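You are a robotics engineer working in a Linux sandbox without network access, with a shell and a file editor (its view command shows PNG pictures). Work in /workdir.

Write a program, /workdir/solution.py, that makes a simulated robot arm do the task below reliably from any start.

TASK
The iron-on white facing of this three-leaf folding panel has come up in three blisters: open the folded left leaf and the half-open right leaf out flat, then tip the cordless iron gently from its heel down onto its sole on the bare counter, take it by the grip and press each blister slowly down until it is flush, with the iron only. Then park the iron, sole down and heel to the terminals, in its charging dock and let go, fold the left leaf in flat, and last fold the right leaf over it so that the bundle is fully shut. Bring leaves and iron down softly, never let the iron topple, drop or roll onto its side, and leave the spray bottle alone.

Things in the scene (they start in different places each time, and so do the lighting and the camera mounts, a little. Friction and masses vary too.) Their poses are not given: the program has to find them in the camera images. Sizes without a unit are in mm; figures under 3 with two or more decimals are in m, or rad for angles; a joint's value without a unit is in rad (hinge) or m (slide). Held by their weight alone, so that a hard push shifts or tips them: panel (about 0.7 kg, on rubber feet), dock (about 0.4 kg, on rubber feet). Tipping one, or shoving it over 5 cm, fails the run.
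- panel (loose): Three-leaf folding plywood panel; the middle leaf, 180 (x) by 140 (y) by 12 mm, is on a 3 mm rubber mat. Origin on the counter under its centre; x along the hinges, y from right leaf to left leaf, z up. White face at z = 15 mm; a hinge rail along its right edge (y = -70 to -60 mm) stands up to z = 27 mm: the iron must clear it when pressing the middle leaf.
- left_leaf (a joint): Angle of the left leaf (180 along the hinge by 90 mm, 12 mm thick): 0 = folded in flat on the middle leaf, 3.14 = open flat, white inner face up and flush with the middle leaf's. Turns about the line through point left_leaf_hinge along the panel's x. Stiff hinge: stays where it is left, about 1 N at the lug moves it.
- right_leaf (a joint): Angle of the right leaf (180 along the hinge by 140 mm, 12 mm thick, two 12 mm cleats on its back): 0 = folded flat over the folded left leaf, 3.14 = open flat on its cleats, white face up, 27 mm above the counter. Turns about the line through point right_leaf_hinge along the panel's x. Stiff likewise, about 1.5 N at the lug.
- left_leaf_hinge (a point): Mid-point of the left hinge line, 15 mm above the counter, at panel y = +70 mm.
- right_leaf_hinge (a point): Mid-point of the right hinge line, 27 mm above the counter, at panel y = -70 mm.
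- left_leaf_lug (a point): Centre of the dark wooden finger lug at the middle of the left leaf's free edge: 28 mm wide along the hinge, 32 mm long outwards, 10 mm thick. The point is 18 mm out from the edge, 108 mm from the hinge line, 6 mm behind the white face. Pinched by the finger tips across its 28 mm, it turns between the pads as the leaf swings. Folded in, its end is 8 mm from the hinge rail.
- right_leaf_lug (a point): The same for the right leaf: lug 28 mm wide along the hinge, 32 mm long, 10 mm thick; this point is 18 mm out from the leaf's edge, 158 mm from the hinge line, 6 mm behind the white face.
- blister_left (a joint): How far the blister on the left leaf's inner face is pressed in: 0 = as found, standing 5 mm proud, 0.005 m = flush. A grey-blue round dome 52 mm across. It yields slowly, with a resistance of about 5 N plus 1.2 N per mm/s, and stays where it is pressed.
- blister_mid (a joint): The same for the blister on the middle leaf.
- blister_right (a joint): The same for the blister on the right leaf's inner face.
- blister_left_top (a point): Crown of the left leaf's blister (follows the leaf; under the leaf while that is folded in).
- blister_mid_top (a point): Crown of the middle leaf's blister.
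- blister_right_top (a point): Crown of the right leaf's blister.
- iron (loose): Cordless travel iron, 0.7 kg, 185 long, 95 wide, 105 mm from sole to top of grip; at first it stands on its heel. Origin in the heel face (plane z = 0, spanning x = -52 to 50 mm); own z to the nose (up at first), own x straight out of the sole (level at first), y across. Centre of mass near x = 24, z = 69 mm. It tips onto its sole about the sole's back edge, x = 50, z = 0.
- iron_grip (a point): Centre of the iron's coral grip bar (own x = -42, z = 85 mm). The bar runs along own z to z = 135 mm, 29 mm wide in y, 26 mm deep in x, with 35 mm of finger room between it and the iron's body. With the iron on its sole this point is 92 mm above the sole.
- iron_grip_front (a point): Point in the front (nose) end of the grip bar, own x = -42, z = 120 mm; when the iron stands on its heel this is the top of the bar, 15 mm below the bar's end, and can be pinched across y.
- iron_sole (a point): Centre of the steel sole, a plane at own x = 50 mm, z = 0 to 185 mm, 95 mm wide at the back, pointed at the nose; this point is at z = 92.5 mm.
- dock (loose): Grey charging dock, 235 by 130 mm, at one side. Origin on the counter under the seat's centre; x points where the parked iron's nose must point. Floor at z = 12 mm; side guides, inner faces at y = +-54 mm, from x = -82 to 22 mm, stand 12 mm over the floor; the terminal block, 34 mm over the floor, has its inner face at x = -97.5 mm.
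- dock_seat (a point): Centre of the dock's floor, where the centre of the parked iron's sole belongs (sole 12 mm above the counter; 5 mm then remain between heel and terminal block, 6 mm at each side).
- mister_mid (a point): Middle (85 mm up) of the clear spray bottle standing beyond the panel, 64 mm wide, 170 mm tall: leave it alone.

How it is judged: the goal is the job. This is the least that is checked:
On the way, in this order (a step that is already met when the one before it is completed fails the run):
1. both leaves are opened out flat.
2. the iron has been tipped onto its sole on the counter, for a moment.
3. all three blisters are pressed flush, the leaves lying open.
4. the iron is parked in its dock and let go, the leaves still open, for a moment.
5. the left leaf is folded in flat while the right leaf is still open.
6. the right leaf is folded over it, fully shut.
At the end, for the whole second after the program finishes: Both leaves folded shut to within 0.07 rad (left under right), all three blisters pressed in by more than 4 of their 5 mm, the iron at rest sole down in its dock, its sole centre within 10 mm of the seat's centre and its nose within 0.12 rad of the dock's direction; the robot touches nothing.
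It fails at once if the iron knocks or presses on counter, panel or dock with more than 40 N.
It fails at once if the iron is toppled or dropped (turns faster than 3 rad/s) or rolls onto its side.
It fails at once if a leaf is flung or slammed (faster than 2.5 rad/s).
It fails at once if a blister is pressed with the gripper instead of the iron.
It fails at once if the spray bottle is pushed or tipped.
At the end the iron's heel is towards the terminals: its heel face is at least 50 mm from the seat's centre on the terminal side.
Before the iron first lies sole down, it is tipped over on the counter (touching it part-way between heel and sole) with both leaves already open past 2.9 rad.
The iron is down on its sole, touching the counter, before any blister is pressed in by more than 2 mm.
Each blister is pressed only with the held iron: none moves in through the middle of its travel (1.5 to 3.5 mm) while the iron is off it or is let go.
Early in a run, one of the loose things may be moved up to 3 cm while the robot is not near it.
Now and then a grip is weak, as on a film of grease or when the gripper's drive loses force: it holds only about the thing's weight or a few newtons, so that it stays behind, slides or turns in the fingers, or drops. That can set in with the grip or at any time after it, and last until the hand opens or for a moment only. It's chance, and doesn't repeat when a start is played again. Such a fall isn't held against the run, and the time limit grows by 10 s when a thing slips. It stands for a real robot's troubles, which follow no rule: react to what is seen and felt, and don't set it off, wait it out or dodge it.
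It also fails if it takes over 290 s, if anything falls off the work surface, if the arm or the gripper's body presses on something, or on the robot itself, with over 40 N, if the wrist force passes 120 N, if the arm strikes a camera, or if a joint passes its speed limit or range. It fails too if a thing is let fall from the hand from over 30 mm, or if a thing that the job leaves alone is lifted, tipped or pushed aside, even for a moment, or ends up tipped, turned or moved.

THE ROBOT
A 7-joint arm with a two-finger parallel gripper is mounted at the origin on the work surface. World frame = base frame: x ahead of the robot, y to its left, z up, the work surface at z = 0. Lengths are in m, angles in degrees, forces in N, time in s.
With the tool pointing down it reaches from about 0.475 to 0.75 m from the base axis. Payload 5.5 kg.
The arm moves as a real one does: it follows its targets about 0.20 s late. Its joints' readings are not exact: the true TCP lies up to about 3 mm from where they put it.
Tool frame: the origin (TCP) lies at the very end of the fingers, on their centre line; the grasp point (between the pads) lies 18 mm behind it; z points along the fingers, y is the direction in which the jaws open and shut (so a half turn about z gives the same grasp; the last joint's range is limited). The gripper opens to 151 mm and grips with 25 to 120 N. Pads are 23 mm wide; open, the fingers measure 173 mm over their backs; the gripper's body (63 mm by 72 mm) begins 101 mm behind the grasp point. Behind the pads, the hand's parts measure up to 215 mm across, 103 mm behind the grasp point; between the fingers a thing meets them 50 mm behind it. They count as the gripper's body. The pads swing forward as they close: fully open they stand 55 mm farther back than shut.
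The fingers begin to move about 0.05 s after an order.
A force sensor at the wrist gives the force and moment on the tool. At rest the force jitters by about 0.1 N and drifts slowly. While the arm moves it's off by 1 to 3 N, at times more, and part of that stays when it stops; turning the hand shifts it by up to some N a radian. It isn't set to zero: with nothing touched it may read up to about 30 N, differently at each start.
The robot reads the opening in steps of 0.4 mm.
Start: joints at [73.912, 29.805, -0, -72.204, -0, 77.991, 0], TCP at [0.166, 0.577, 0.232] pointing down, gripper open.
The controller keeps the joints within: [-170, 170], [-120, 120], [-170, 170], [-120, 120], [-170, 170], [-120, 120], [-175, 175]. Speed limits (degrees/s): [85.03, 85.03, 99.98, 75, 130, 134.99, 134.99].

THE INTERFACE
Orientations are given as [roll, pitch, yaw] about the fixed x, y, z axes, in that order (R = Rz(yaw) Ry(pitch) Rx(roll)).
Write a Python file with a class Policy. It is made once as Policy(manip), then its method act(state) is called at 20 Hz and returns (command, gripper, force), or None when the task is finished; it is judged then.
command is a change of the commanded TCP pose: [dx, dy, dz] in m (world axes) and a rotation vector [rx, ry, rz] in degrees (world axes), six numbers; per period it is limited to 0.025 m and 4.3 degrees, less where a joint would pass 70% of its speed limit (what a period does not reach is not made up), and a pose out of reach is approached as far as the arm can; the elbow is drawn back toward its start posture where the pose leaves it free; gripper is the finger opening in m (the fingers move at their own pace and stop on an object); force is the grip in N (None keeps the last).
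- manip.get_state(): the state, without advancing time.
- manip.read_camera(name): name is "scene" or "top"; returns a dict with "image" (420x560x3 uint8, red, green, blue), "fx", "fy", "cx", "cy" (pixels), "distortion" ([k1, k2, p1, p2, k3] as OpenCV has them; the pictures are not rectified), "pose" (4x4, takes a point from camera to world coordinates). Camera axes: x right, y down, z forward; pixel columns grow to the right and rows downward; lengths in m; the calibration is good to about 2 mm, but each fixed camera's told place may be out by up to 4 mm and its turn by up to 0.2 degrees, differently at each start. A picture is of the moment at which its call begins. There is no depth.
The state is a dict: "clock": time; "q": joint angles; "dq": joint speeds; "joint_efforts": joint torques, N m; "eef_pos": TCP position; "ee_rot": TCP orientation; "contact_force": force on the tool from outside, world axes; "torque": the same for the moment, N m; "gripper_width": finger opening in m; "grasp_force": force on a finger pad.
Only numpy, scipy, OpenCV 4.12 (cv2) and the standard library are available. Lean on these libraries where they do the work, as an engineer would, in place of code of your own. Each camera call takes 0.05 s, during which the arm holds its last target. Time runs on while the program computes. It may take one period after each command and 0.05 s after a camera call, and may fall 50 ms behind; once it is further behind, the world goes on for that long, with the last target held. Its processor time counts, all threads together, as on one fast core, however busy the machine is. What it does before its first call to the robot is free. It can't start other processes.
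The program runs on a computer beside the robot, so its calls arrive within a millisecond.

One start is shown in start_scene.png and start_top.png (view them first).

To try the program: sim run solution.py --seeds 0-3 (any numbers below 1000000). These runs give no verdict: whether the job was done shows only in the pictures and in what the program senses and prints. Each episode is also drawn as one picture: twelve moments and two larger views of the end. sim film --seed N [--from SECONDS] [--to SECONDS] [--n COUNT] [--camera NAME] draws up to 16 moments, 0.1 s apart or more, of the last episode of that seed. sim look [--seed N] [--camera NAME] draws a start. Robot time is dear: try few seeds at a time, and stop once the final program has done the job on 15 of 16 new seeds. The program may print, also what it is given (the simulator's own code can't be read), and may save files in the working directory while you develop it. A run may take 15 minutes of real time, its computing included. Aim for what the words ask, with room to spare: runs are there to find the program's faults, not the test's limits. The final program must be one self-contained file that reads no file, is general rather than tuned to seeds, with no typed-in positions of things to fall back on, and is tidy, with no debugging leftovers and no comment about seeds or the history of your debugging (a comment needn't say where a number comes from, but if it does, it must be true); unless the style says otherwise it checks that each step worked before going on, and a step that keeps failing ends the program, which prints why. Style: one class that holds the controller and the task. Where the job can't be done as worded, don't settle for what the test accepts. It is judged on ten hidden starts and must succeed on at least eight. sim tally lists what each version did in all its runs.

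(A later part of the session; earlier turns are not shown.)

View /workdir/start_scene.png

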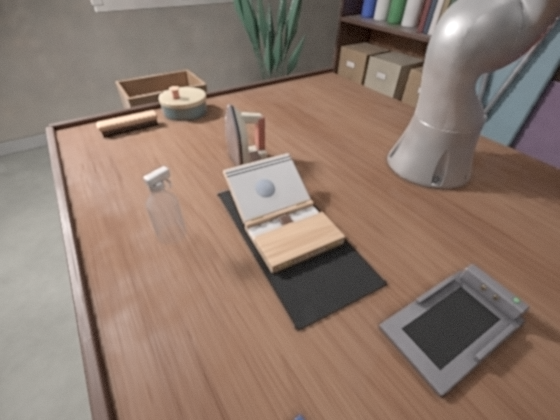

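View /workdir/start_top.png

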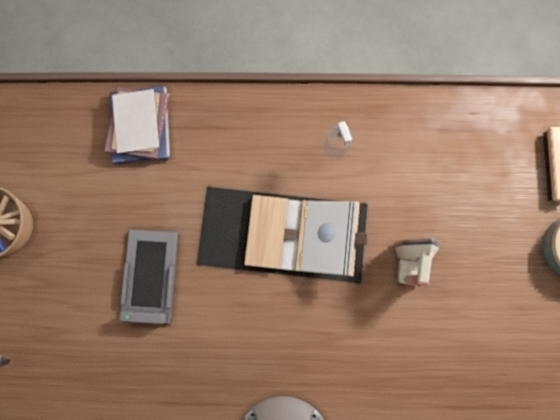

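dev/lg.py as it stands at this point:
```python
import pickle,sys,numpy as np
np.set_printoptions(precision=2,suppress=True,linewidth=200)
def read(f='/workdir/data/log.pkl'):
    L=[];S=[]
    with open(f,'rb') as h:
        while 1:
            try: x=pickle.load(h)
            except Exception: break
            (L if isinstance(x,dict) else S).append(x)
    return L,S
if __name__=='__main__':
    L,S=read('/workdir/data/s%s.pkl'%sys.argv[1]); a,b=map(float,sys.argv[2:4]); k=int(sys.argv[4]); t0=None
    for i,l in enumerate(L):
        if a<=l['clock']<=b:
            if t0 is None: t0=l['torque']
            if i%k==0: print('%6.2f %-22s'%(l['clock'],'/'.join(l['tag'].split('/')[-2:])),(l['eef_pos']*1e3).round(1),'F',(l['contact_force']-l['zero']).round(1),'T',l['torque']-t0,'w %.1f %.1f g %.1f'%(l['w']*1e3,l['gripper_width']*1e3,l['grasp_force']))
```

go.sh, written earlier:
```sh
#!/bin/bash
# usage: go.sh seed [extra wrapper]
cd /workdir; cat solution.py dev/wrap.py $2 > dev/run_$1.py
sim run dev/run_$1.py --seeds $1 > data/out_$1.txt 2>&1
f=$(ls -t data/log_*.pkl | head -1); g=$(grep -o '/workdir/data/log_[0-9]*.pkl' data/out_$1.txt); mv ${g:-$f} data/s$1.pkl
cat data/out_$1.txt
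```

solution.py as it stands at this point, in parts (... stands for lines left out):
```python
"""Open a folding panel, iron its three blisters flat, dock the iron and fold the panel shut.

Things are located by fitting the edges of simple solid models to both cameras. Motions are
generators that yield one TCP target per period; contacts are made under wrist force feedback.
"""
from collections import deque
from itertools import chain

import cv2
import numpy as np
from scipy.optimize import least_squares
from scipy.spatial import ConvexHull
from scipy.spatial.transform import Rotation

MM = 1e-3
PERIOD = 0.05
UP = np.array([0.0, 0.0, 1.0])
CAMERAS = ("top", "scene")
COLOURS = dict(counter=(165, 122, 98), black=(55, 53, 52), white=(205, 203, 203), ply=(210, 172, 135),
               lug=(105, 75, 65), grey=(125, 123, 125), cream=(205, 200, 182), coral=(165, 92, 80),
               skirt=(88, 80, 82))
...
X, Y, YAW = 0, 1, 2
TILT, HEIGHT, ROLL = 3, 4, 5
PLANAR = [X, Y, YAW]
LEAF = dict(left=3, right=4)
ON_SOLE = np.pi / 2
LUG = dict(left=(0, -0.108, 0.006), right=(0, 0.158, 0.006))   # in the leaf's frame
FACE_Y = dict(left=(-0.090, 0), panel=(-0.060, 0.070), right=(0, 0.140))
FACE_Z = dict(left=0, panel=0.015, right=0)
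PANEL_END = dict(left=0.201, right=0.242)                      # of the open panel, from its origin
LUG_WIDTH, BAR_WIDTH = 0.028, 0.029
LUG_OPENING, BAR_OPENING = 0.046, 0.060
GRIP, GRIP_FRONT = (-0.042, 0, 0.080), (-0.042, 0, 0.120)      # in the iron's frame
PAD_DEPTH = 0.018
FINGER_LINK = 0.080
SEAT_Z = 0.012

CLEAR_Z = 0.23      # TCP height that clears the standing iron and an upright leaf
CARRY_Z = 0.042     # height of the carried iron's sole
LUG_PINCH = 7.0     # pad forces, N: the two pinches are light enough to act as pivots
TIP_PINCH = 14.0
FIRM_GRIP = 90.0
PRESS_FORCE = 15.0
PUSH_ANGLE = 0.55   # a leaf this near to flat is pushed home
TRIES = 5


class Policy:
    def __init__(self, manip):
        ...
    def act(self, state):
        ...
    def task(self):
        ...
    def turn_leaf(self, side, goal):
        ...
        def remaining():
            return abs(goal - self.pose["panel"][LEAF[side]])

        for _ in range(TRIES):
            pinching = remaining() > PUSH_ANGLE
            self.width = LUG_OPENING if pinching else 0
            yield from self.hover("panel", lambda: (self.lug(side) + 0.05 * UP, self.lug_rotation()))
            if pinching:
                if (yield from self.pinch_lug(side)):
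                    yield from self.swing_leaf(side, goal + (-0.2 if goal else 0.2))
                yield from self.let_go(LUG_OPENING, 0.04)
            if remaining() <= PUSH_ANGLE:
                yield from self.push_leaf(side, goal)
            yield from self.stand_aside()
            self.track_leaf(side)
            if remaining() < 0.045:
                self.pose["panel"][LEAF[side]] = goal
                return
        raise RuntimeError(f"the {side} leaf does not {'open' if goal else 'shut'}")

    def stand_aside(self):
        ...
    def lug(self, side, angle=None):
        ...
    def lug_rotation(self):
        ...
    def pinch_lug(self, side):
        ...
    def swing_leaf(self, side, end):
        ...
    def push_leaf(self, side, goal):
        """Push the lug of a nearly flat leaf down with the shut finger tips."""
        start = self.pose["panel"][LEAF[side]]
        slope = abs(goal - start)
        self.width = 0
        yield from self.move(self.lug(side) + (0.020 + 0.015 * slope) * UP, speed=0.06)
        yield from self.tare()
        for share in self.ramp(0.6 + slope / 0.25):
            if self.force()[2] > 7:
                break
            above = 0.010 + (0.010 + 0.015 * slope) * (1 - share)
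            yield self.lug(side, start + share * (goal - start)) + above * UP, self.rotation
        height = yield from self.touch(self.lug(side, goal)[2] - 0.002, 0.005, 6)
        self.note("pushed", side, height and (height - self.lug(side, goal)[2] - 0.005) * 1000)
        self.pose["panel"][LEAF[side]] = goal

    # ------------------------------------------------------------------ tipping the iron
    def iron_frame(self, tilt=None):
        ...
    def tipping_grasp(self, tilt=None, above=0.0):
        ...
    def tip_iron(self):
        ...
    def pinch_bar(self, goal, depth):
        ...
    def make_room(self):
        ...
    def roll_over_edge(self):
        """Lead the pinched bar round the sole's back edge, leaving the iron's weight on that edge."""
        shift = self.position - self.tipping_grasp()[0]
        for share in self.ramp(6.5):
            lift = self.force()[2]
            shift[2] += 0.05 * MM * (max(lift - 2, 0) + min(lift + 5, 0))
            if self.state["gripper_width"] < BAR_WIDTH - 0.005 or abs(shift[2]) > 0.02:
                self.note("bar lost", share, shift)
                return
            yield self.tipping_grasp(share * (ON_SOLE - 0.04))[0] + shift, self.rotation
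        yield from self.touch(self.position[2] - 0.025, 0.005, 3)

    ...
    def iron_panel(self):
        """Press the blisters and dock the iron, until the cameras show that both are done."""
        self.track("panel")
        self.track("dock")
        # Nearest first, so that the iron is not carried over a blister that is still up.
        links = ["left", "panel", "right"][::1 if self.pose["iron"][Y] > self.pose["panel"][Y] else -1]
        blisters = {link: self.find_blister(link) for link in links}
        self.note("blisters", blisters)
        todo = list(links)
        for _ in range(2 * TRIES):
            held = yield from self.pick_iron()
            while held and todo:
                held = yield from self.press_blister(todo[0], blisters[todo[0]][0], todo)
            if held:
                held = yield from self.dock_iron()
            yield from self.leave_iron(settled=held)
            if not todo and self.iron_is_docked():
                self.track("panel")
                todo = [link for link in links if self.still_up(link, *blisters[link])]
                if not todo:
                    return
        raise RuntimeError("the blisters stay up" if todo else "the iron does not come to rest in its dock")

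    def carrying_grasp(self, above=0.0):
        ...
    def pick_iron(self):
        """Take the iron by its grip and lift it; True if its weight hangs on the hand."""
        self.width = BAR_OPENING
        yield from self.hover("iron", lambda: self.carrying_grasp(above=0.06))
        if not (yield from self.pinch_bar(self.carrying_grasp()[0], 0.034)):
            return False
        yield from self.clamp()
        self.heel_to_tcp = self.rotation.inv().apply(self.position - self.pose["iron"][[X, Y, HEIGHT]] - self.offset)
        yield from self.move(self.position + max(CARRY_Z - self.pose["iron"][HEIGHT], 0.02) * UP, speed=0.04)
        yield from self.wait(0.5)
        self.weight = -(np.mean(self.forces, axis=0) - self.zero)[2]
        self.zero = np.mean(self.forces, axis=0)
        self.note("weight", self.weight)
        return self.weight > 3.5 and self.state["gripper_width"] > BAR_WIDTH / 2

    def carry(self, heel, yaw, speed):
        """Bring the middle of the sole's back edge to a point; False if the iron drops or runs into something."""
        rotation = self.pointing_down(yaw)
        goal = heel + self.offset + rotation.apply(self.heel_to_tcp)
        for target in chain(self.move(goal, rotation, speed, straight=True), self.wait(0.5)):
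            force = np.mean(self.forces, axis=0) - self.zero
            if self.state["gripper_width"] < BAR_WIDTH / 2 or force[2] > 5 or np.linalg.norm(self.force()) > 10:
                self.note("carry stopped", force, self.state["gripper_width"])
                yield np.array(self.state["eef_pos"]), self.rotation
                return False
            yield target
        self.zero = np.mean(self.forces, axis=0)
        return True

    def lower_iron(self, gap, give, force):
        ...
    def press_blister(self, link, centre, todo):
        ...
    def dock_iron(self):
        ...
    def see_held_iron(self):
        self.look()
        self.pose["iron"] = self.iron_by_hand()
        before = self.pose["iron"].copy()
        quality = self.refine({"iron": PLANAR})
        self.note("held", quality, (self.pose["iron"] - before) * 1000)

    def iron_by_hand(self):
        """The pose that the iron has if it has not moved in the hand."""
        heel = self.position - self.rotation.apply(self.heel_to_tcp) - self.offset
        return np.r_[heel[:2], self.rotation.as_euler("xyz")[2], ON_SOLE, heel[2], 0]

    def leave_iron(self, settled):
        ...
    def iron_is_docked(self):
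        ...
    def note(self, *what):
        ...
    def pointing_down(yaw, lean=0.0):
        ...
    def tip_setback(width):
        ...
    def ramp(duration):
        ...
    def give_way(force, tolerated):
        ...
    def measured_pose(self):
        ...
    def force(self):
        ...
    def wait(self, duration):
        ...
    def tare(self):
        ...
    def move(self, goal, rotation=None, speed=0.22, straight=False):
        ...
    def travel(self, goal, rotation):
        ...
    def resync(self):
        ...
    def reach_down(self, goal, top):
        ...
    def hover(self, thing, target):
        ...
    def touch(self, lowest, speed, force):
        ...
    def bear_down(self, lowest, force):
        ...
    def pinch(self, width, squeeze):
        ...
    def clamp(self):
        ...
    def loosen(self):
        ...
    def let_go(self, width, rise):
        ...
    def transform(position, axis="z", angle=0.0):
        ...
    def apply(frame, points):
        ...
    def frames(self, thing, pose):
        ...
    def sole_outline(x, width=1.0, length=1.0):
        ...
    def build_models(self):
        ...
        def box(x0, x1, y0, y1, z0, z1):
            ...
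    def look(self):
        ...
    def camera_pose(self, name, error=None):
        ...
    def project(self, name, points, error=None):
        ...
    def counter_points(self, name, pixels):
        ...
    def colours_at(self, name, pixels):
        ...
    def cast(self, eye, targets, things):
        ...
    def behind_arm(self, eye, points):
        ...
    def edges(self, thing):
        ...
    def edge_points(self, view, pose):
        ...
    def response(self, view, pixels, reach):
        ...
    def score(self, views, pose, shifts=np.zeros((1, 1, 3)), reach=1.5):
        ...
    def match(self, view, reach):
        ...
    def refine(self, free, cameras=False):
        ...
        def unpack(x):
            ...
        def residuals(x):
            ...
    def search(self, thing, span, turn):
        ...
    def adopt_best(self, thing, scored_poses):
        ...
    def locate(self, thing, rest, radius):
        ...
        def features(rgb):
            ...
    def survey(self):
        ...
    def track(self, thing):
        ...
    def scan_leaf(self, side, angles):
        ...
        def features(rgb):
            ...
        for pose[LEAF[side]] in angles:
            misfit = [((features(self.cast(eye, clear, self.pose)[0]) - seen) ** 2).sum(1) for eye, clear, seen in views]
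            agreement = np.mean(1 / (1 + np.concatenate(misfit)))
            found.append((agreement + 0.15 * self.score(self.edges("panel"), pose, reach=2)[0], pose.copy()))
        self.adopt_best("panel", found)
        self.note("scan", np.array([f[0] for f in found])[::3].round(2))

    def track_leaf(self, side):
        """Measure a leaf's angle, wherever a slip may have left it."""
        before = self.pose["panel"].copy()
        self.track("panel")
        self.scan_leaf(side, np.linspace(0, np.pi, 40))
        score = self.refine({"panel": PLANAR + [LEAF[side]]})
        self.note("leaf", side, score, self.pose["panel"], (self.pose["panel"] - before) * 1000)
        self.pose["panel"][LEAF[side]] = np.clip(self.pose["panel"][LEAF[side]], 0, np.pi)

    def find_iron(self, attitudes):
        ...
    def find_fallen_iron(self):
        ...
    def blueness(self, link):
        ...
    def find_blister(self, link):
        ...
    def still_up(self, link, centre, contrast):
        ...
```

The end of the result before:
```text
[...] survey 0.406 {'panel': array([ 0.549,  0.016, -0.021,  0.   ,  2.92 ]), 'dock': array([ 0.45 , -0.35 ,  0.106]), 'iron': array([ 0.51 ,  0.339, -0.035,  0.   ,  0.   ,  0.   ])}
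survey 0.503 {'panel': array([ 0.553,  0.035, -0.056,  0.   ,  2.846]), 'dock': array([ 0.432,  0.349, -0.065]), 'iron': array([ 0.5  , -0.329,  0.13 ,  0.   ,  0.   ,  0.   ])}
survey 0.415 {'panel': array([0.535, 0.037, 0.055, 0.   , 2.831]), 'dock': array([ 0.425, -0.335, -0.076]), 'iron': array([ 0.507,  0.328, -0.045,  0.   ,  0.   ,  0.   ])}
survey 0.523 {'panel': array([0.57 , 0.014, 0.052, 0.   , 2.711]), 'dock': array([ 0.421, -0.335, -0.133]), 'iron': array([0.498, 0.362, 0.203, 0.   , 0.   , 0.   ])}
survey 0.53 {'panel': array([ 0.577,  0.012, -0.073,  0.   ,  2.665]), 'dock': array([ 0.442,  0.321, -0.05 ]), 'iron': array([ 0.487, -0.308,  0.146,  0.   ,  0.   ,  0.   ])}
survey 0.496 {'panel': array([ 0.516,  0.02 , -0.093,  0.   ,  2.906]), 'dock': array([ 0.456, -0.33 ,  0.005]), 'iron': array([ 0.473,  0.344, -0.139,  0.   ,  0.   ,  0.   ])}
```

```bash
cd /workdir; python3 - <<'E'
s=open('solution.py').read()
def between(a,b,new):
    global s
    i=s.index(a); j=s.index(b,i); s=s[:i]+new+s[j:]
def rep(a,b):
    global s
    assert s.count(a)==1,(a,s.count(a)); s=s.replace(a,b)
rep('''            if remaining() <= PUSH_ANGLE:
                yield from self.push_leaf(side, goal)
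            yield from self.stand_aside()
            self.track_leaf(side)
''','''            felt_flat = remaining() <= PUSH_ANGLE and (yield from self.push_leaf(side, goal))
            yield from self.stand_aside()
            self.track_leaf(side, anywhere=not felt_flat)
''')
rep('"""Push the lug of a nearly flat leaf down with the shut finger tips."""','"""Push the lug of a nearly flat leaf down with the shut finger tips; True if it is felt to lie flat."""')
rep('''        self.pose["panel"][LEAF[side]] = goal

    # ---''','''        self.pose["panel"][LEAF[side]] = goal
        return height is not None and abs(height - self.lug(side)[2] - 0.005) < 0.003

    # ---''')
rep('''    def track_leaf(self, side):
        """Measure a leaf's angle, wherever a slip may have left it."""''','''    def track_leaf(self, side, anywhere):
        """Measure a leaf's angle: near the expected one, or wherever a slip may have left it."""''')
rep('''        self.scan_leaf(side, np.linspace(0, np.pi, 40))
''','''        if anywhere:
            self.scan_leaf(side, np.linspace(0, np.pi, 40))
''')
rep("TIP_PINCH = 14.0","TIP_PINCH = 12.0")
between("        for share in self.ramp(6.5):","        yield from self.touch(self.position[2] - 0.025",'''        for share in self.ramp(6.5):
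            load = -self.force()[2]
            shift[2] += 0.05 * MM * (np.clip(load, -2, np.interp(share, (0, 0.33), (4.5, 3))) - load)
            if self.state["gripper_width"] < BAR_WIDTH - 0.004:
                self.note("bar lost", share, shift)
                return
            yield self.tipping_grasp(share * (ON_SOLE - 0.04))[0] + shift, self.rotation
''')
between("    def carry(","    def iron_by_hand",'''    def carry(self, heel, yaw, speed=0.1):
        """Bring the middle of the sole's back edge to a point; False if the iron drops or runs into something."""
        rotation = self.pointing_down(yaw)
        goal = heel + self.offset + rotation.apply(self.heel_to_tcp)
        for _ in range(TRIES):
            for target in self.move(goal, rotation, speed, straight=True):
                if self.force()[2] > 5 or np.linalg.norm(self.force()) > 8:
                    yield self.measured_pose()[0], self.rotation
                    break
                yield target
            # In motion the force is not to be trusted, so it is judged at rest.
            yield from self.wait(0.5)
            if self.state["gripper_width"] < BAR_WIDTH / 2 or self.force()[2] > 4.5 or np.linalg.norm(self.force()) > 6:
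                self.note("carry stopped", self.force(), self.state["gripper_width"])
                return False
            self.zero = np.mean(self.forces, axis=0)
            if np.allclose(self.position, goal):
                return True
            self.note("carry alarm")
        return False

    def lower_iron(self, floor, give, force):
        """Lower the carried iron to a floor whose top may yield; return how far above it the sole stops."""
        level = self.position[2] - CARRY_Z + floor
        yield from self.touch(level + give + 0.002, 0.009, 4)
        rests = yield from self.bear_down(level - 0.005, force)
        self.note("lowered", rests, (self.state["eef_pos"][2] - level) * 1000, self.force())
        return self.state["eef_pos"][2] - level if rests else -np.inf

    def raise_iron(self):
        yield from self.move(self.position + (CARRY_Z - self.iron_by_hand()[HEIGHT]) * UP, speed=0.03)
        yield from self.wait(0.2)

    def pressing_place(self, link, blister):
        """Where the sole's back edge belongs, on the leaf's face, to press a blister."""
        frames = self.frames("panel", self.pose["panel"])
        x, y, z = self.apply(np.linalg.inv(frames["panel"]) @ frames[link], blister)
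        if link == "panel":
            y = max(y, 0)   # clear of the hinge rail
        # The nose stays over the panel, away from the bottle that stands beyond it.
        return self.apply(frames["panel"], (np.clip(-0.090, x - 0.115, x - 0.080), y, z))

    def carry_over_panel(self, place):
        return (yield from self.carry(np.r_[place[:2], CARRY_Z], self.pose["panel"][YAW]))

    def press(self, place):
        """Press the blister under the iron flush; False if the iron turns out to have slipped in the hand."""
        if not -0.002 < (yield from self.lower_iron(place[2], 0.005, PRESS_FORCE)) < 0.003:
            return False
        yield from self.raise_iron()
        return True

    def dock_iron(self, flat_place):
        """Bring the iron in over the dock's open end and stand it on the floor; False if it slips or snags."""
        dock = self.frames("dock", self.pose["dock"])["dock"]
        yaw = self.pose["dock"][YAW]
        if not (yield from self.carry(self.apply(dock, (-0.070, 0, CARRY_Z)), yaw)):
            return False
        if self.see_held_iron():
            if not (yield from self.carry(self.apply(dock, (-0.091, 0, CARRY_Z)), yaw, 0.03)):
                return False
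            gap = yield from self.lower_iron(SEAT_Z, 0, 9)
            if gap < 0.006:
                return gap > -0.004
            yield from self.raise_iron()
            yield from self.carry(self.apply(dock, (-0.070, 0, CARRY_Z)), yaw, 0.03)
        # It hangs askew or stands on a guide: take it to where it can be let go and gripped afresh.
        yield from self.carry_over_panel(flat_place)
        return False

    def see_held_iron(self):
        """Correct where the iron hangs in the hand; False if it is seen to hang askew."""
        self.look()
        self.pose["iron"] = expected = self.iron_by_hand()
        self.note("planar", self.refine({"iron": PLANAR}), (self.pose["iron"] - expected) * 1000)
        score = self.refine({"iron": PLANAR + [TILT, HEIGHT]})
        change = self.pose["iron"] - expected
        self.note("held", score, change * 1000)
        if score > 0.3:
            self.heel_to_tcp -= self.rotation.inv().apply(change[[X, Y, HEIGHT]])
        return score <= 0.3 or abs(change[TILT]) < 0.08

''')
rep('''            while held and todo:
                held = yield from self.press_blister(todo[0], blisters[todo[0]][0], todo)
            if held:
                held = yield from self.dock_iron()
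''','''            places = {link: self.pressing_place(link, blisters[link][0]) for link in links}
            while held and todo:
                held = ((yield from self.carry_over_panel(places[todo[0]]))
                        and (yield from self.press(places[todo.pop(0)])))
            held = held and (yield from self.dock_iron(places[links[-1]]))
''')
rep("from itertools import chain\n","")
rep("        self.weight = -(np.mean","        weight = -(np.mean"); s=s.replace("self.weight","weight")
open('solution.py','w').write(s)
E
dev/go.sh 5 | grep -v "track iron .*\[ *-\?[0-9]\{2\}"; dev/go.sh 6
```

```text
seed 5: ran (150.96 s, 3.31 s of it while the program computed)
  peaks (forces smoothed over 0.04 s; joint_speed as a share of its limit): {'wrist_N': 21.1, 'joint_speed': 0.61}
  printed:
    LOG /workdir/data/log_3555060.pkl
    0.0 scan [0.58 0.65 0.7  0.75 0.78 0.81 0.82 0.83 0.85 0.84 0.82]
    0.0 survey 0.511 {'panel': array([ 0.567,  0.032, -0.045,  0.   ,  2.857]), 'dock': array([ 0.422, -0.313, -0.081]), 'iron': array([ 0.472,  0.322, -0.156,  0.   ,  0.   ,  0.   ])}
    5.4 track panel 0.632 0.602 [ 0.134 -0.105  1.509  0.     0.   ]
    13.2 pinched [-0.517  0.023 -1.699] 0.028
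    24.3 pushed left -0.163
    27.6 track panel 0.783 0.753 [-0.288  0.379 -0.581  0.     0.   ]
    27.6 leaf left 0.783 [ 0.567  0.033 -0.044  3.138  2.857] [-0.273  0.457 -0.703 -3.688  0.   ]
    28.9 track panel 0.768 0.738 [ 0.022 -0.127  0.337  0.     0.   ]
    33.2 pushed right -0.12
    34.7 track panel 0.815 0.785 [0.166 0.173 1.306 0.    0.   ]
    34.7 leaf right 0.815 [ 0.567  0.033 -0.043  3.142  3.133] [ 0.173  0.201  1.404  0.    -8.131]
    39.7 track iron 0.547 0.517 [ 0.11  -0.031 -3.077  0.     0.     0.   ]
    46.4 pinched [-0.499  0.129 -1.699] 0.029
    46.4 room -0.005
    56.5 track panel 0.811 0.781 [ 0.044 -0.031 -0.022  0.     0.   ]
    56.5 track dock 0.544 0.514 [-0.057  0.052 -0.113]
    56.5 blisters {'left': (array([ 0.02 , -0.044,  0.   ]), 0.04664415866136551), 'panel': (array([-0.02 ,  0.004,  0.015]), 0.046854183077812195), 'right': (array([0.01 , 0.063, 0.   ]), 0.045989491045475006)}
    57.8 track iron 0.533 0.503 [-0.28   0.011  0.12   0.     0.     0.   ]
    64.8 pinched [-0.357  0.959 -1.699] 0.029
    66.8 weight 6.075
    74.9 lowered True 1.162 [-1.617 -0.598 16.571]
    83.7 lowered True 1.368 [-3.031 -1.382 18.181]
    91.5 lowered True 1.242 [-2.185  0.072 17.204]
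    95.2 planar 0.449 [ -1.1     3.444 -11.138   0.      0.      0.   ]
    95.2 held 0.465 [-0.947  3.957 -9.448 -1.449  1.613  0.   ]
    100.8 lowered True 3.123 [-1.194  0.796 12.356]
    102.3 track iron 0.507 0.477 [-0.151 -1.854 -1.73   0.     0.     0.   ]
    102.3 docked [ 1.5   -2.021 12.   ] -0.002
    102.3 track panel 0.813 0.783 [-0.112  0.046 -0.264  0.     0.   ]
    102.3 crown left 0.0 0.047
    102.3 crown panel -0.001 0.047
    102.3 crown right -0.001 0.046
    106.5 track panel 0.78 0.75 [ 0.351 -0.208 -1.041  0.     0.   ]
    114.3 pinched [-1.464  1.007 -1.903] 0.028
    125.3 pushed left 0.165
    127.6 track panel 0.657 0.627 [-0.415  0.265  1.194  0.     0.   ]
    127.6 leaf left 0.644 [ 0.567  0.033 -0.043  0.013  3.142] [-0.454  0.296  1.195 13.169  0.   ]
    129.2 track panel 0.621 0.591 [ 0.034 -0.361  0.734  0.     0.   ]
    135.7 pinched [-0.369  0.96  -1.903] 0.028
    146.6 pushed right 0.3
    149.4 track panel 0.557 0.527 [-0.205 -0.03  -1.198  0.     0.   ]
    149.4 leaf right 0.6 [ 0.566  0.032 -0.043  0.    -0.016] [ -0.204  -0.271  -1.103   0.    -15.685]
    END 149.3917
seed 5 drawn, picture: /workdir/pics/film_19_5.png
1 run
seed 6: ran (150.0 s, 3.0 s of it while the program computed)
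  peaks (forces smoothed over 0.04 s; joint_speed as a share of its limit): {'wrist_N': 19.1, 'joint_speed': 0.59}
  printed:
    LOG /workdir/data/log_7984681.pkl
    0.0 scan [0.59 0.65 0.7  0.75 0.78 0.81 0.81 0.83 0.85 0.86 0.85]
    0.0 survey 0.401 {'panel': array([ 0.549,  0.015, -0.021,  0.   ,  2.922]), 'dock': array([ 0.45 , -0.35 ,  0.106]), 'iron': array([ 0.509,  0.339, -0.033,  0.   ,  0.   ,  0.   ])}
    5.3 track panel 0.628 0.598 [0.186 0.336 0.895 0.    0.   ]
    13.9 pinched [-1.688  0.035 -1.702] 0.028
    24.9 pushed left -0.114
    28.2 track panel 0.761 0.731 [ 0.07   0.45  -2.313  0.     0.   ]
    28.2 leaf left 0.762 [ 0.549  0.016 -0.022  3.15   2.922] [ 0.064  0.327 -2.308  8.77   0.   ]
    29.6 track panel 0.743 0.713 [0.122 0.068 1.254 0.    0.   ]
    33.6 pushed right 0.025
    35.1 track panel 0.77 0.74 [-0.169  0.085 -2.136  0.     0.   ]
    35.1 leaf right 0.769 [ 0.549  0.016 -0.023  3.142  3.122] [ -0.155   0.274  -2.045   0.    -19.933]
    39.2 track iron 0.056 0.429 [-17.071  -9.288 -18.686   0.      0.      0.   ]
    39.9 track iron 0.463 0.433 [-0.011  0.075  2.044  0.     0.     0.   ]
    46.6 pinched [-1.68   0.206 -1.702] 0.029
    46.6 room -0.053
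    56.5 track iron 0.124 0.058 [-9.764 -0.305 11.101  0.     0.     0.   ]
    56.5 track iron 0.399 0.363 [-10.163  -0.26   -5.613   0.      0.      0.   ]
    56.5 track panel 0.766 0.736 [-0.026 -0.061 -0.273  0.     0.   ]
    56.5 track dock 0.515 0.485 [-0.032 -0.013  0.062]
    56.5 blisters {'left': (array([ 0.02 , -0.043,  0.   ]), 0.04236758127808571), 'panel': (array([-0.019,  0.003,  0.015]), 0.04303247854113579), 'right': (array([0.011, 0.064, 0.   ]), 0.04139427840709686)}
    57.9 track iron 0.473 0.443 [-0.332 -0.05   0.241  0.     0.     0.   ]
    64.8 pinched [-1.637  0.977 -1.702] 0.029
    66.8 weight 7.123
    75.5 lowered True 1.288 [-1.713 -0.826 16.901]
    84.2 lowered True 1.461 [-2.928 -1.197 18.7  ]
    91.8 lowered True 1.344 [-1.825  0.057 16.918]
    95.5 planar 0.518 [ 0.679  0.724 -3.292  0.     0.     0.   ]
    95.5 held 0.506 [ 0.954  0.974 -0.587 -9.216  0.205  0.   ]
    100.7 lowered True 1.61 [-1.197  0.841 14.167]
    102.2 track iron 0.587 0.555 [ 1.103 -1.506  1.816  0.     0.     0.   ]
    102.2 docked [ 2.437 -1.446 12.   ] 0.002
    102.2 track panel 0.768 0.738 [ 0.025 -0.126  0.205  0.     0.   ]
    102.2 crown left 0.001 0.042
    102.2 crown panel -0.0 0.043
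    102.2 crown right -0.001 0.041
    106.4 track panel 0.746 0.715 [ 0.237 -0.667 -1.739  0.     0.   ]
    113.8 pinched [-2.192  0.989 -1.742] 0.028
    124.8 pushed left 0.064
    127.1 track panel 0.633 0.603 [-0.748 -0.014  3.921  0.     0.   ]
    127.1 leaf left 0.62 [ 0.549  0.016 -0.021  0.044  3.142] [-0.681  0.087  3.824 43.917  0.   ]
    128.7 track panel 0.595 0.565 [ 0.087 -0.47   1.908  0.     0.   ]
    134.7 pinched [-2.276  0.991 -1.742] 0.028
    145.7 pushed right 0.111
    148.4 track panel 0.574 0.544 [-0.137  0.223 -4.209  0.     0.   ]
    148.4 leaf right 0.627 [ 0.549  0.015 -0.023  0.    -0.022] [ -0.15    0.015  -4.237   0.    -22.214]
    END 148.45
seed 6 drawn, picture: /workdir/pics/film_20_6.png
1 run
```

View /workdir/pics/film_19_5.png

```bash
cd /workdir; python3 dev/lg.py 6 13 25 8 | cut -c1-150; echo; python3 dev/lg.py 6 40 56 8; echo; python3 dev/lg.py 6 134 146 8;echo; python3 dev/lg.py 5 94 102 8
```

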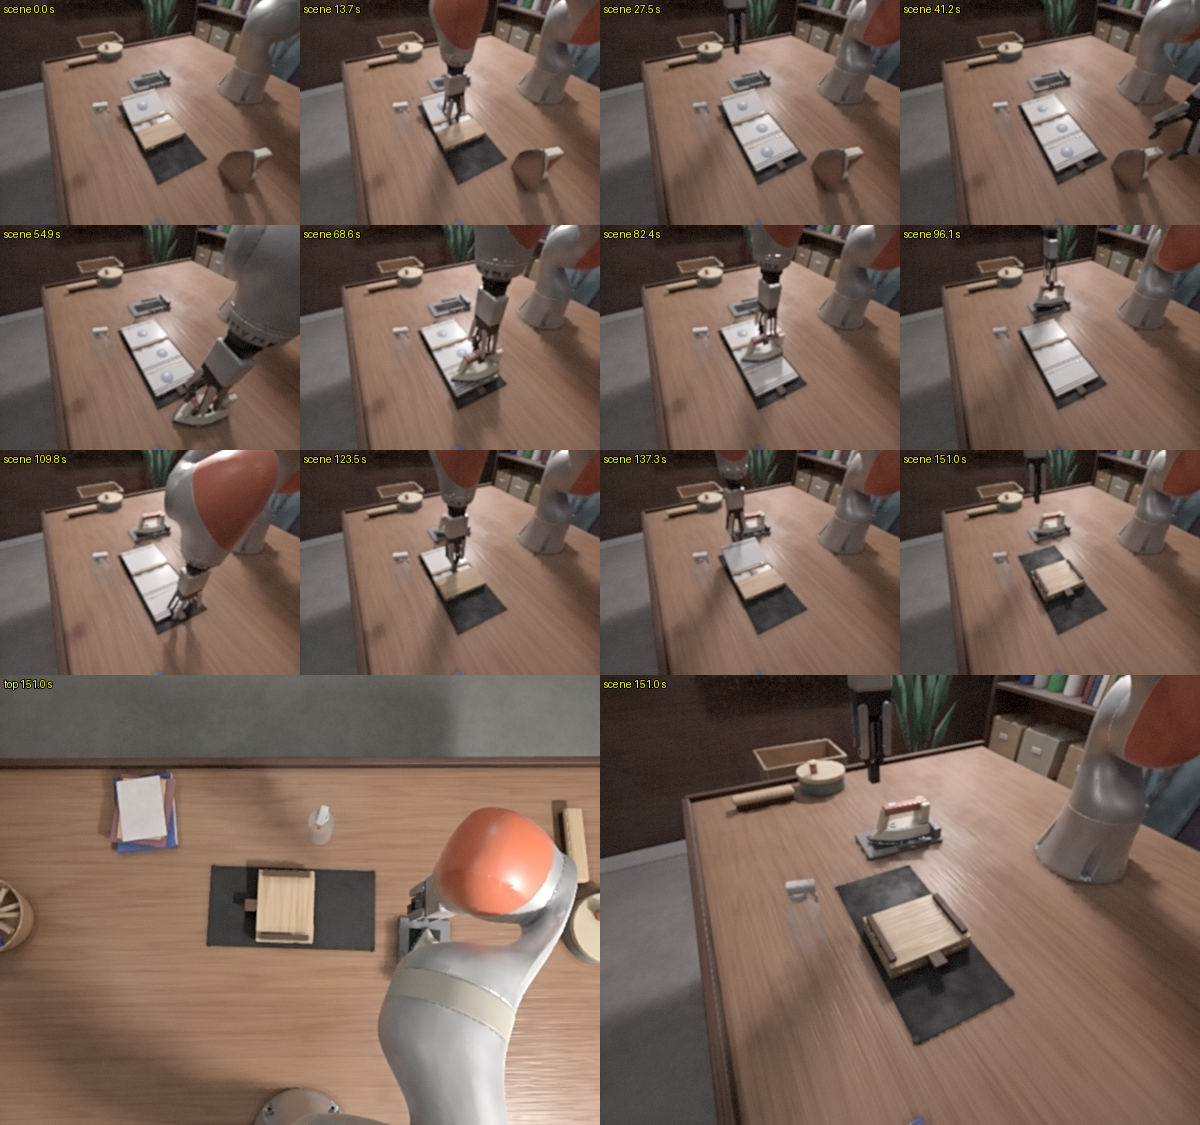

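```text
 13.27 pinch_lug/pinch        [547.  -22.2  13.5] F [-1.5  0.   1.5] T [0.   0.08 0.  ] w 28.2 28.4 g 0.8
 13.67 pinch_lug/pinch        [546.7 -22.2  13.6] F [-0.5 -0.3  1.9] T [-0.07 -0.19  0.05] w 27.5 27.6 g 4.6
 14.07 turn_leaf/swing_leaf   [546.7 -22.3  13.7] F [ 0.2 -0.9 -0.7] T [-0.27 -0.4   0.05] w 27.4 27.6 g 6.9
 14.47 turn_leaf/swing_leaf   [546.7 -21.9  17.1] F [ 0.8  0.  -2.4] T [-0.11 -0.66  0.07] w 27.4 27.6 g 7.0
 14.87 turn_leaf/swing_leaf   [546.8 -20.6  26.7] F [ 0.6 -0.1 -2.4] T [-0.11 -0.71  0.07] w 27.4 27.6 g 7.0
 15.27 turn_leaf/swing_leaf   [546.9 -16.8  41.8] F [ 1.4  0.4 -3. ] T [-0.02 -0.8   0.07] w 27.4 27.6 g 7.0
 15.67 turn_leaf/swing_leaf   [547.1  -8.5  61.1] F [ 1.5  0.  -2.4] T [-0.18 -0.88  0.04] w 27.3 27.6 g 7.0
 16.07 turn_leaf/swing_leaf   [547.5   6.1  82. ] F [ 1.3 -0.7 -1.6] T [-0.43 -1.    0.04] w 27.3 27.6 g 7.0
 16.47 turn_leaf/swing_leaf   [548.   27.8 101.1] F [ 2.7 -1.9 -0.6] T [-0.73 -1.1   0.02] w 27.3 27.6 g 7.0
 16.87 turn_leaf/swing_leaf   [548.8  56.  114.8] F [ 2.1 -1.9  2.6] T [-0.88 -0.99  0.  ] w 27.4 27.6 g 7.3
 17.27 turn_leaf/swing_leaf   [549.6  88.1 120.5] F [ 0.9 -1.2  4. ] T [-0.63 -0.82 -0.  ] w 27.5 27.6 g 7.5
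 17.67 turn_leaf/swing_leaf   [550.4 120.4 117.1] F [0.9 0.2 3.9] T [-0.17 -0.79  0.01] w 27.5 27.6 g 7.0
 18.07 turn_leaf/swing_leaf   [551.1 149.4 105.5] F [0.7 1.3 5.1] T [ 0.25 -0.57  0.  ] w 27.6 27.6 g 7.0
 18.47 turn_leaf/swing_leaf   [551.5 172.3  88.3] F [0.6 3.  3.7] T [ 0.65 -0.52 -0.  ] w 27.6 27.6 g 7.0
 18.87 turn_leaf/swing_leaf   [551.8 188.4  69.2] F [-0.3  3.3  2.7] T [ 0.89 -0.45  0.  ] w 27.6 27.6 g 7.0
 19.27 turn_leaf/swing_leaf   [552.  198.3  51.6] F [-0.2  3.8  2. ] T [ 1.06 -0.42 -0.01] w 27.6 27.6 g 7.0
 19.67 turn_leaf/swing_leaf   [552.1 203.5  37.7] F [0.2 3.6 2.2] T [ 1.   -0.46  0.01] w 27.6 27.6 g 7.0
 20.07 turn_leaf/swing_leaf   [552.1 205.8  29.2] F [0.1 3.5 1.2] T [ 0.83 -0.42  0.02] w 27.5 27.6 g 6.9
 20.47 let_go/wait            [552.1 206.4  26.6] F [0.  2.1 1.3] T [ 0.53 -0.43  0.01] w 46.0 27.6 g 6.9
 20.87 let_go/move            [552.  206.2  26.5] F [ 0.3 -0.1 -0. ] T [-0.02 -0.48 -0.02] w 46.0 46.0 g 0.0
 21.27 push_leaf/move         [552.3 206.3  59.1] F [0.1 0.9 0.7] T [-0.03 -0.47  0.  ] w 0.0 46.0 g 0.0
 21.67 tare/wait              [551.4 197.7  57. ] F [ 0.   0.1 -0.5] T [-0.05 -0.46 -0.01] w 0.0 0.0 g 0.0
 22.07 tare/wait              [550.9 192.9  52. ] F [ 0.1  0.3 -0.2] T [-0.   -0.46 -0.  ] w 0.0 -0.0 g 0.0
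 22.47 turn_leaf/push_leaf    [550.9 192.9  51.1] F [0.1 0.1 0.1] T [-0.02 -0.45  0.01] w 0.0 0.0 g 0.0
 22.87 turn_leaf/push_leaf    [550.9 193.6  42.2] F [0.2 0.4 0.5] T [ 0.01 -0.46 -0.01] w 0.0 0.0 g 0.1
 23.27 turn_leaf/push_leaf    [550.9 193.9  28.1] F [ 0.3 -0.1 -0.1] T [ 0.02 -0.47 -0.02] w 0.0 0.0 g 0.1
 23.67 push_leaf/touch        [550.9 193.9  18.6] F [ 0.2 -0.2  0.1] T [ 0.03 -0.46 -0.01] w 0.0 0.0 g 0.1
 24.07 push_leaf/touch        [550.9 193.8  16. ] F [ 0.2 -0.1  0.5] T [ 0.03 -0.45 -0.01] w 0.0 0.0 g 0.1
 24.47 push_leaf/touch        [550.9 193.8  14. ] F [ 0.1 -0.3  0.2] T [ 0.03 -0.45 -0.02] w 0.0 0.0 g 0.1
 24.87 push_leaf/touch        [551.  193.8  12.2] F [-1.5 -0.9 10. ] T [-0.23  0.1  -0.02] w 0.0 0.0 g 5.0

 40.40 reach_down/move        [401.8 333.9 170.5] F [ 0.4 -0.4  0.1] T [ 0.    0.01 -0.01] w 60.0 60.0 g 0.0
 40.80 tare/wait              [401.8 333.8 149.8] F [ 0.5 -0.8 -1. ] T [0.01 0.01 0.  ] w 60.0 60.0 g 0.0
 41.20 tare/wait              [401.7 333.7 141.7] F [ 0.6 -0.5 -0. ] T [ 0. -0. -0.] w 60.0 60.0 g 0.0
 41.60 reach_down/touch       [401.7 333.7 139.6] F [-0.1  0.2  0. ] T [ 0.    0.02 -0.01] w 60.0 60.0 g 0.0
 42.00 reach_down/touch       [401.7 333.7 134.9] F [-0.2 -0.1 -0. ] T [-0.    0.01 -0.  ] w 60.0 60.0 g 0.0
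 42.40 reach_down/touch       [401.7 333.7 130.1] F [0.  0.1 0.2] T [ 0.    0.   -0.01] w 60.0 60.0 g 0.0
 42.80 reach_down/move        [401.7 333.8 126. ] F [0.2 0.1 0. ] T [-0.01 -0.01  0.01] w 60.0 60.0 g 0.0
 43.20 reach_down/move        [401.8 333.8 118.8] F [-0.4  0.4  0.6] T [-0.01  0.   -0.  ] w 60.0 60.0 g 0.0
 43.60 tare/wait              [401.7 333.7 102.2] F [-0.   0.3 -0.2] T [-0.    0.01 -0.01] w 60.0 60.0 g 0.0
 44.00 pinch_bar/pinch        [401.7 333.8 100.6] F [ 0.   0.1 -0. ] T [ 0.01 -0.    0.  ] w 56.0 60.0 g 0.0
 44.40 pinch_bar/pinch        [401.7 333.7 100.5] F [ 0.2  0.1 -0.1] T [-0.    0.   -0.01] w 51.3 52.8 g 0.0
 44.80 pinch_bar/pinch        [401.7 333.8 100.6] F [ 0.2  0.  -0.1] T [ 0.   -0.   -0.01] w 46.1 47.4 g 0.0
 45.20 pinch_bar/pinch        [401.7 333.8 100.5] F [ 0.1  0.  -0.1] T [-0.  0. -0.] w 40.8 42.0 g 0.0
 45.60 pinch_bar/pinch        [401.8 333.7 100.6] F [ 0.2  0.1 -0. ] T [ 0.    0.01 -0.01] w 35.5 37.0 g 0.0
 46.00 pinch_bar/pinch        [401.7 333.7 100.5] F [ 0. -0.  0.] T [ 0.01  0.   -0.  ] w 30.5 31.6 g 0.0
 46.40 pinch_bar/pinch        [401.8 333.9 100.6] F [-0.8  0.4  2.7] T [0.02 0.12 0.09] w 28.3 28.7 g 5.3
 46.80 tip_iron/roll_over_edge [401.7 333.9 100.7] F [ 0.4  0.5 -2.4] T [0.08 0.   0.07] w 28.5 28.7 g 13.1
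 47.20 tip_iron/roll_over_edge [403.5 333.6 102.2] F [ 0.4 -0.4 -5. ] T [-0.12  0.27  0.01] w 28.5 28.7 g 11.2
 47.60 tip_iron/roll_over_edge [408.7 333.4 105.8] F [-0.3 -0.3 -3.4] T [-0.07  0.47 -0.01] w 28.3 28.7 g 11.3
 48.00 tip_iron/roll_over_edge [417.5 333.  111.3] F [-0.4 -0.5 -3.2] T [-0.12  0.5  -0.02] w 28.3 28.7 g 12.1
 48.40 tip_iron/roll_over_edge [429.9 332.3 117.8] F [-0.8 -0.2 -2.2] T [-0.21  0.57 -0.06] w 28.3 28.7 g 12.2
 48.80 tip_iron/roll_over_edge [445.7 331.6 124.1] F [-1.  -0.4 -1.5] T [-0.33  0.65 -0.08] w 28.4 28.7 g 12.3
 49.20 tip_iron/roll_over_edge [464.6 330.6 129. ] F [-1.  -1.3  0.7] T [-0.47  0.61 -0.1 ] w 28.5 28.7 g 12.4
 49.60 tip_iron/roll_over_edge [485.7 329.5 131.7] F [-0.9 -2.3  2.3] T [-0.7   0.42 -0.13] w 28.6 28.7 g 12.2
 50.00 tip_iron/roll_over_edge [507.9 328.5 131.4] F [-0.  -2.1  2.5] T [-0.82  0.17 -0.1 ] w 28.5 28.7 g 11.8
 50.40 tip_iron/roll_over_edge [529.8 327.4 127.9] F [ 0.5 -1.7  2.6] T [-0.82 -0.08 -0.06] w 28.5 28.7 g 12.3
 50.80 tip_iron/roll_over_edge [550.3 326.4 121.6] F [ 1.5 -1.9  1.8] T [-0.69 -0.26 -0.02] w 28.6 28.7 g 11.7
 51.20 tip_iron/roll_over_edge [568.3 325.6 113.1] F [ 2.  -0.9  0.7] T [-0.39 -0.35  0.02] w 28.5 28.7 g 11.2
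 51.60 tip_iron/roll_over_edge [583.  324.9 103.4] F [ 1.9 -0.1 -0.4] T [-0.17 -0.24  0.01] w 28.3 28.7 g 11.8
 52.00 tip_iron/roll_over_edge [594.5 324.3  94.1] F [ 1.6 -0.1 -0.5] T [-0.12 -0.18 -0.  ] w 28.4 28.7 g 12.3
 52.40 tip_iron/roll_over_edge [602.5 323.9  86.3] F [ 1.1 -0.1 -1.2] T [-0.12 -0.15  0.  ] w 28.4 28.7 g 12.2
 52.80 tip_iron/roll_over_edge [607.5 323.6  80.9] F [ 1.6 -0.  -1.1] T [-0.11 -0.12  0.01] w 28.5 28.7 g 12.2
 53.20 roll_over_edge/touch   [609.6 323.6  78.5] F [ 1.4 -0.3 -1.3] T [-0.12 -0.12 -0.01] w 28.5 28.7 g 12.2
 53.60 roll_over_edge/touch   [609.8 323.6  76.8] F [ 1.1 -0.1 -0.8] T [-0.09 -0.1   0.  ] w 28.6 28.7 g 12.1
 54.00 roll_over_edge/touch   [609.7 323.5  74.7] F [ 1.3 -0.2 -1.6] T [-0.09 -0.1   0.  ] w 28.5 28.7 g 11.8
 54.40 roll_over_edge/touch   [609.7 323.5  72.7] F [ 1.2  0.2 -1.6] T [-0.08 -0.09 -0.  ] w 28.5 28.7 g 11.8
 54.80 roll_over_edge/touch   [609.7 323.5  70.7] F [ 1.4 -0.4 -1.5] T [-0.09 -0.1   0.02] w 28.4 28.7 g 11.8
 55.20 let_go/wait            [609.7 323.6  69. ] F [-3.9 -2.1 13.6] T [-0.8   0.74 -0.12] w 60.0 28.7 g 13.8
 55.60 let_go/move            [609.7 323.6  69.3] F [ 0.1 -0.4 -0. ] T [-0.01  0.   -0.01] w 60.0 60.0 g 0.0
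 56.00 let_go/move            [609.7 323.6  91.8] F [ 0.4  1.5 -0.9] T [ 0.    0.02 -0.01] w 60.0 60.0 g 0.0

134.25 pinch_lug/pinch        [ 542.3 -211.8   11.5] F [-0.1  0.1 -0.1] T [ 0.01 -0.01  0.01] w 28.1 28.4 g 0.0
134.65 turn_leaf/swing_leaf   [ 542.3 -211.8   11.6] F [-0.6  0.1  2. ] T [0.05 0.19 0.08] w 27.4 27.6 g 6.6
135.05 turn_leaf/swing_leaf   [ 542.2 -211.8   13. ] F [ 0.2  0.1 -2.8] T [-0.09 -0.19  0.09] w 27.4 27.6 g 7.0
135.45 turn_leaf/swing_leaf   [ 542.2 -211.7   22.5] F [ 0.8  0.3 -3. ] T [-0.06 -0.25  0.09] w 27.4 27.6 g 7.0
135.85 turn_leaf/swing_leaf   [ 542.3 -210.1   40.7] F [ 1.1 -0.2 -3.3] T [-0.08 -0.33  0.09] w 27.4 27.6 g 7.0
136.25 turn_leaf/swing_leaf   [ 542.4 -204.1   66.5] F [ 0.7  0.4 -3.8] T [-0.05 -0.29  0.09] w 27.4 27.6 g 7.0
136.65 turn_leaf/swing_leaf   [ 542.7 -190.7   97.4] F [ 1.  -0.8 -2.5] T [-0.24 -0.31  0.08] w 27.4 27.6 g 7.0
137.05 turn_leaf/swing_leaf   [ 543.3 -167.4  129.2] F [ 1.6 -0.7 -2.3] T [-0.48 -0.35  0.04] w 27.4 27.6 g 7.0
137.45 turn_leaf/swing_leaf   [ 544.1 -133.5  156.7] F [ 1.4 -3.3 -1. ] T [-0.78 -0.5   0.03] w 27.4 27.6 g 7.1
137.85 turn_leaf/swing_leaf   [545.1 -91.  174.9] F [ 1.9 -2.9  2.4] T [-0.94 -0.7   0.04] w 27.4 27.6 g 7.4
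138.25 turn_leaf/swing_leaf   [546.2 -44.3 180.6] F [ 2.3 -2.3  5. ] T [-0.64 -0.81  0.03] w 27.5 27.6 g 7.6
138.65 turn_leaf/swing_leaf   [547.4   1.2 173.3] F [ 1.  -0.8  4. ] T [-0.17 -0.51  0.03] w 27.6 27.6 g 7.0
139.05 turn_leaf/swing_leaf   [548.3  40.6 155.3] F [2.3 1.  4.3] T [ 0.25 -0.42  0.04] w 27.6 27.6 g 7.0
139.45 turn_leaf/swing_leaf   [549.   70.7 131. ] F [0.3 1.1 4. ] T [ 0.53 -0.24  0.02] w 27.6 27.6 g 7.0
139.85 turn_leaf/swing_leaf   [549.4  91.2 105.5] F [0.6 3.  2.6] T [ 0.93 -0.14  0.02] w 27.6 27.6 g 7.0
140.25 turn_leaf/swing_leaf   [549.6 103.5  83.2] F [0.4 3.6 2.5] T [ 1.12 -0.05  0.02] w 27.6 27.6 g 7.0
140.65 turn_leaf/swing_leaf   [549.7 109.8  67.4] F [0.3 2.9 1.4] T [0.86 0.01 0.02] w 27.6 27.6 g 7.0
141.05 swing_leaf/wait        [549.7 112.2  59.7] F [-0.5  2.9  1.4] T [0.89 0.01 0.03] w 27.6 27.6 g 7.0
141.45 let_go/wait            [549.6 112.2  58.7] F [-0.1 -0.2  0. ] T [ 0.01 -0.   -0.  ] w 46.0 46.0 g 0.0
141.85 let_go/move            [549.4 112.2  68.2] F [-0.3  0.6 -1.9] T [0.   0.   0.01] w 46.0 46.0 g 0.0
142.25 push_leaf/move         [549.7 111.2  96.4] F [0.2 0.5 0.8] T [ 0.06 -0.    0.02] w 0.0 23.7 g 0.0
142.65 tare/wait              [548.1 100.6  86.3] F [ 0.  -0.2 -0.7] T [-0.  0.  0.] w 0.0 0.0 g 0.0
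143.05 turn_leaf/push_leaf    [548.1  99.9  85.5] F [-0.1 -0.  -0. ] T [-0.   -0.01  0.01] w 0.0 0.0 g 0.0
143.45 turn_leaf/push_leaf    [548.2 100.7  80.4] F [ 0.3 -0.5  0.3] T [-0.   -0.01  0.  ] w 0.0 0.0 g 0.0
143.85 turn_leaf/push_leaf    [548.2 102.7  64.4] F [-0.3 -0.2 -0.1] T [ 0.08 -0.02  0.01] w 0.0 0.0 g 0.1
144.25 turn_leaf/push_leaf    [548.2 104.   47.6] F [-0.1  0.1 -0.1] T [ 0.09 -0.01  0.01] w 0.0 0.0 g 0.1
144.65 push_leaf/touch        [548.1 104.2  41.1] F [-0.3  0.3 -0.1] T [0.09 0.02 0.01] w 0.0 0.0 g 0.1
145.05 push_leaf/touch        [548.2 104.2  39. ] F [-0.4  0.   0.3] T [ 0.08 -0.01  0.02] w 0.0 0.0 g 0.1
145.45 push_leaf/touch        [548.1 104.3  37. ] F [0.1 0.1 0.3] T [ 0.08 -0.    0.  ] w 0.0 0.0 g 0.1
145.85 travel/move            [548.  104.2  39. ] F [ 0.3 -0.3 -1.8] T [ 0.01 -0.    0.  ] w 0.0 0.0 g 0.0

 94.08 dock_iron/carry        [ 462.3 -257.4  111.1] F [ 0.2 -0.7 -0. ] T [ 0.01  0.01 -0.  ] w 0.0 26.2 g 91.1
 94.47 dock_iron/carry        [ 440.9 -295.6  111.1] F [ 0.9 -0.8 -0.1] T [-0.03  0.02  0.  ] w 0.0 26.2 g 91.1
 94.88 carry/wait             [ 431.9 -311.6  111.1] F [-0.3 -0.5 -0. ] T [-0.  0. -0.] w 0.0 26.2 g 91.1
 95.46 dock_iron/carry        [ 431.2 -312.7  111.1] F [0.  0.1 0.1] T [ 0.04 -0.    0.  ] w 0.0 26.2 g 91.1
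 95.86 dock_iron/carry        [ 424.7 -313.4  110.6] F [0.6 0.3 0.1] T [ 0.03 -0.07 -0.01] w 0.0 26.2 g 91.1
 96.26 carry/wait             [ 412.4 -314.8  109.6] F [-0.2 -0.4 -0.1] T [ 0.02  0.02 -0.  ] w 0.0 26.2 g 91.1
 96.66 lower_iron/touch       [ 411.2 -314.9  109.5] F [ 0.1 -0.1  0.1] T [ 0.03 -0.02  0.  ] w 0.0 26.2 g 91.1
 97.06 lower_iron/touch       [ 411.2 -315.   107.2] F [0.2 0.  0.2] T [ 0.03 -0.02 -0.01] w 0.0 26.2 g 91.1
 97.46 lower_iron/touch       [ 411.3 -314.9  103.6] F [0.2 0.1 0.3] T [ 0.05 -0.   -0.  ] w 0.0 26.2 g 91.1
 97.86 lower_iron/touch       [ 411.2 -314.9  100. ] F [-0.3 -0.4  0.2] T [0.04 0.01 0.  ] w 0.0 26.2 g 91.1
 98.26 lower_iron/touch       [ 411.2 -314.9   96.4] F [ 0.1 -0.4  0.2] T [ 0.03 -0.   -0.  ] w 0.0 26.2 g 91.1
 98.66 lower_iron/touch       [ 411.2 -314.9   92.8] F [0.1 0.  0.1] T [ 0.05 -0.01 -0.01] w 0.0 26.2 g 91.1
 99.06 lower_iron/touch       [ 411.2 -314.9   89.2] F [-0.1 -0.3  0.1] T [ 0.04 -0.02  0.  ] w 0.0 26.2 g 91.1
 99.46 lower_iron/touch       [ 411.2 -315.    85.6] F [ 0.2 -0.2  0.2] T [ 0.03 -0.01 -0.  ] w 0.0 26.2 g 91.1
 99.86 lower_iron/bear_down   [ 411.3 -315.    82.7] F [-4.2  2.8 28.4] T [1.08 1.43 0.  ] w 0.0 26.2 g 95.1
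100.26 lower_iron/bear_down   [ 411.2 -315.    83.1] F [-0.   0.   1.2] T [ 0.12  0.12 -0.  ] w 0.0 26.2 g 91.2
100.66 lower_iron/bear_down   [ 411.4 -315.1   82.8] F [-1.5  0.9 15. ] T [ 0.55  0.6  -0.  ] w 0.0 26.2 g 93.2
101.06 let_go/wait            [ 411.4 -315.1   82.9] F [-0.  -0.1  6.3] T [0.05 0.06 0.  ] w 60.0 56.4 g 0.0
101.46 let_go/move            [ 411.3 -315.    87.1] F [ 0.2 -0.7  5.8] T [0.03 0.08 0.  ] w 60.0 60.0 g 0.0
101.86 let_go/move            [ 411.8 -315.4  149.7] F [0.2 1.1 5.5] T [ 0.03  0.05 -0.  ] w 60.0 60.0 g 0.0
```

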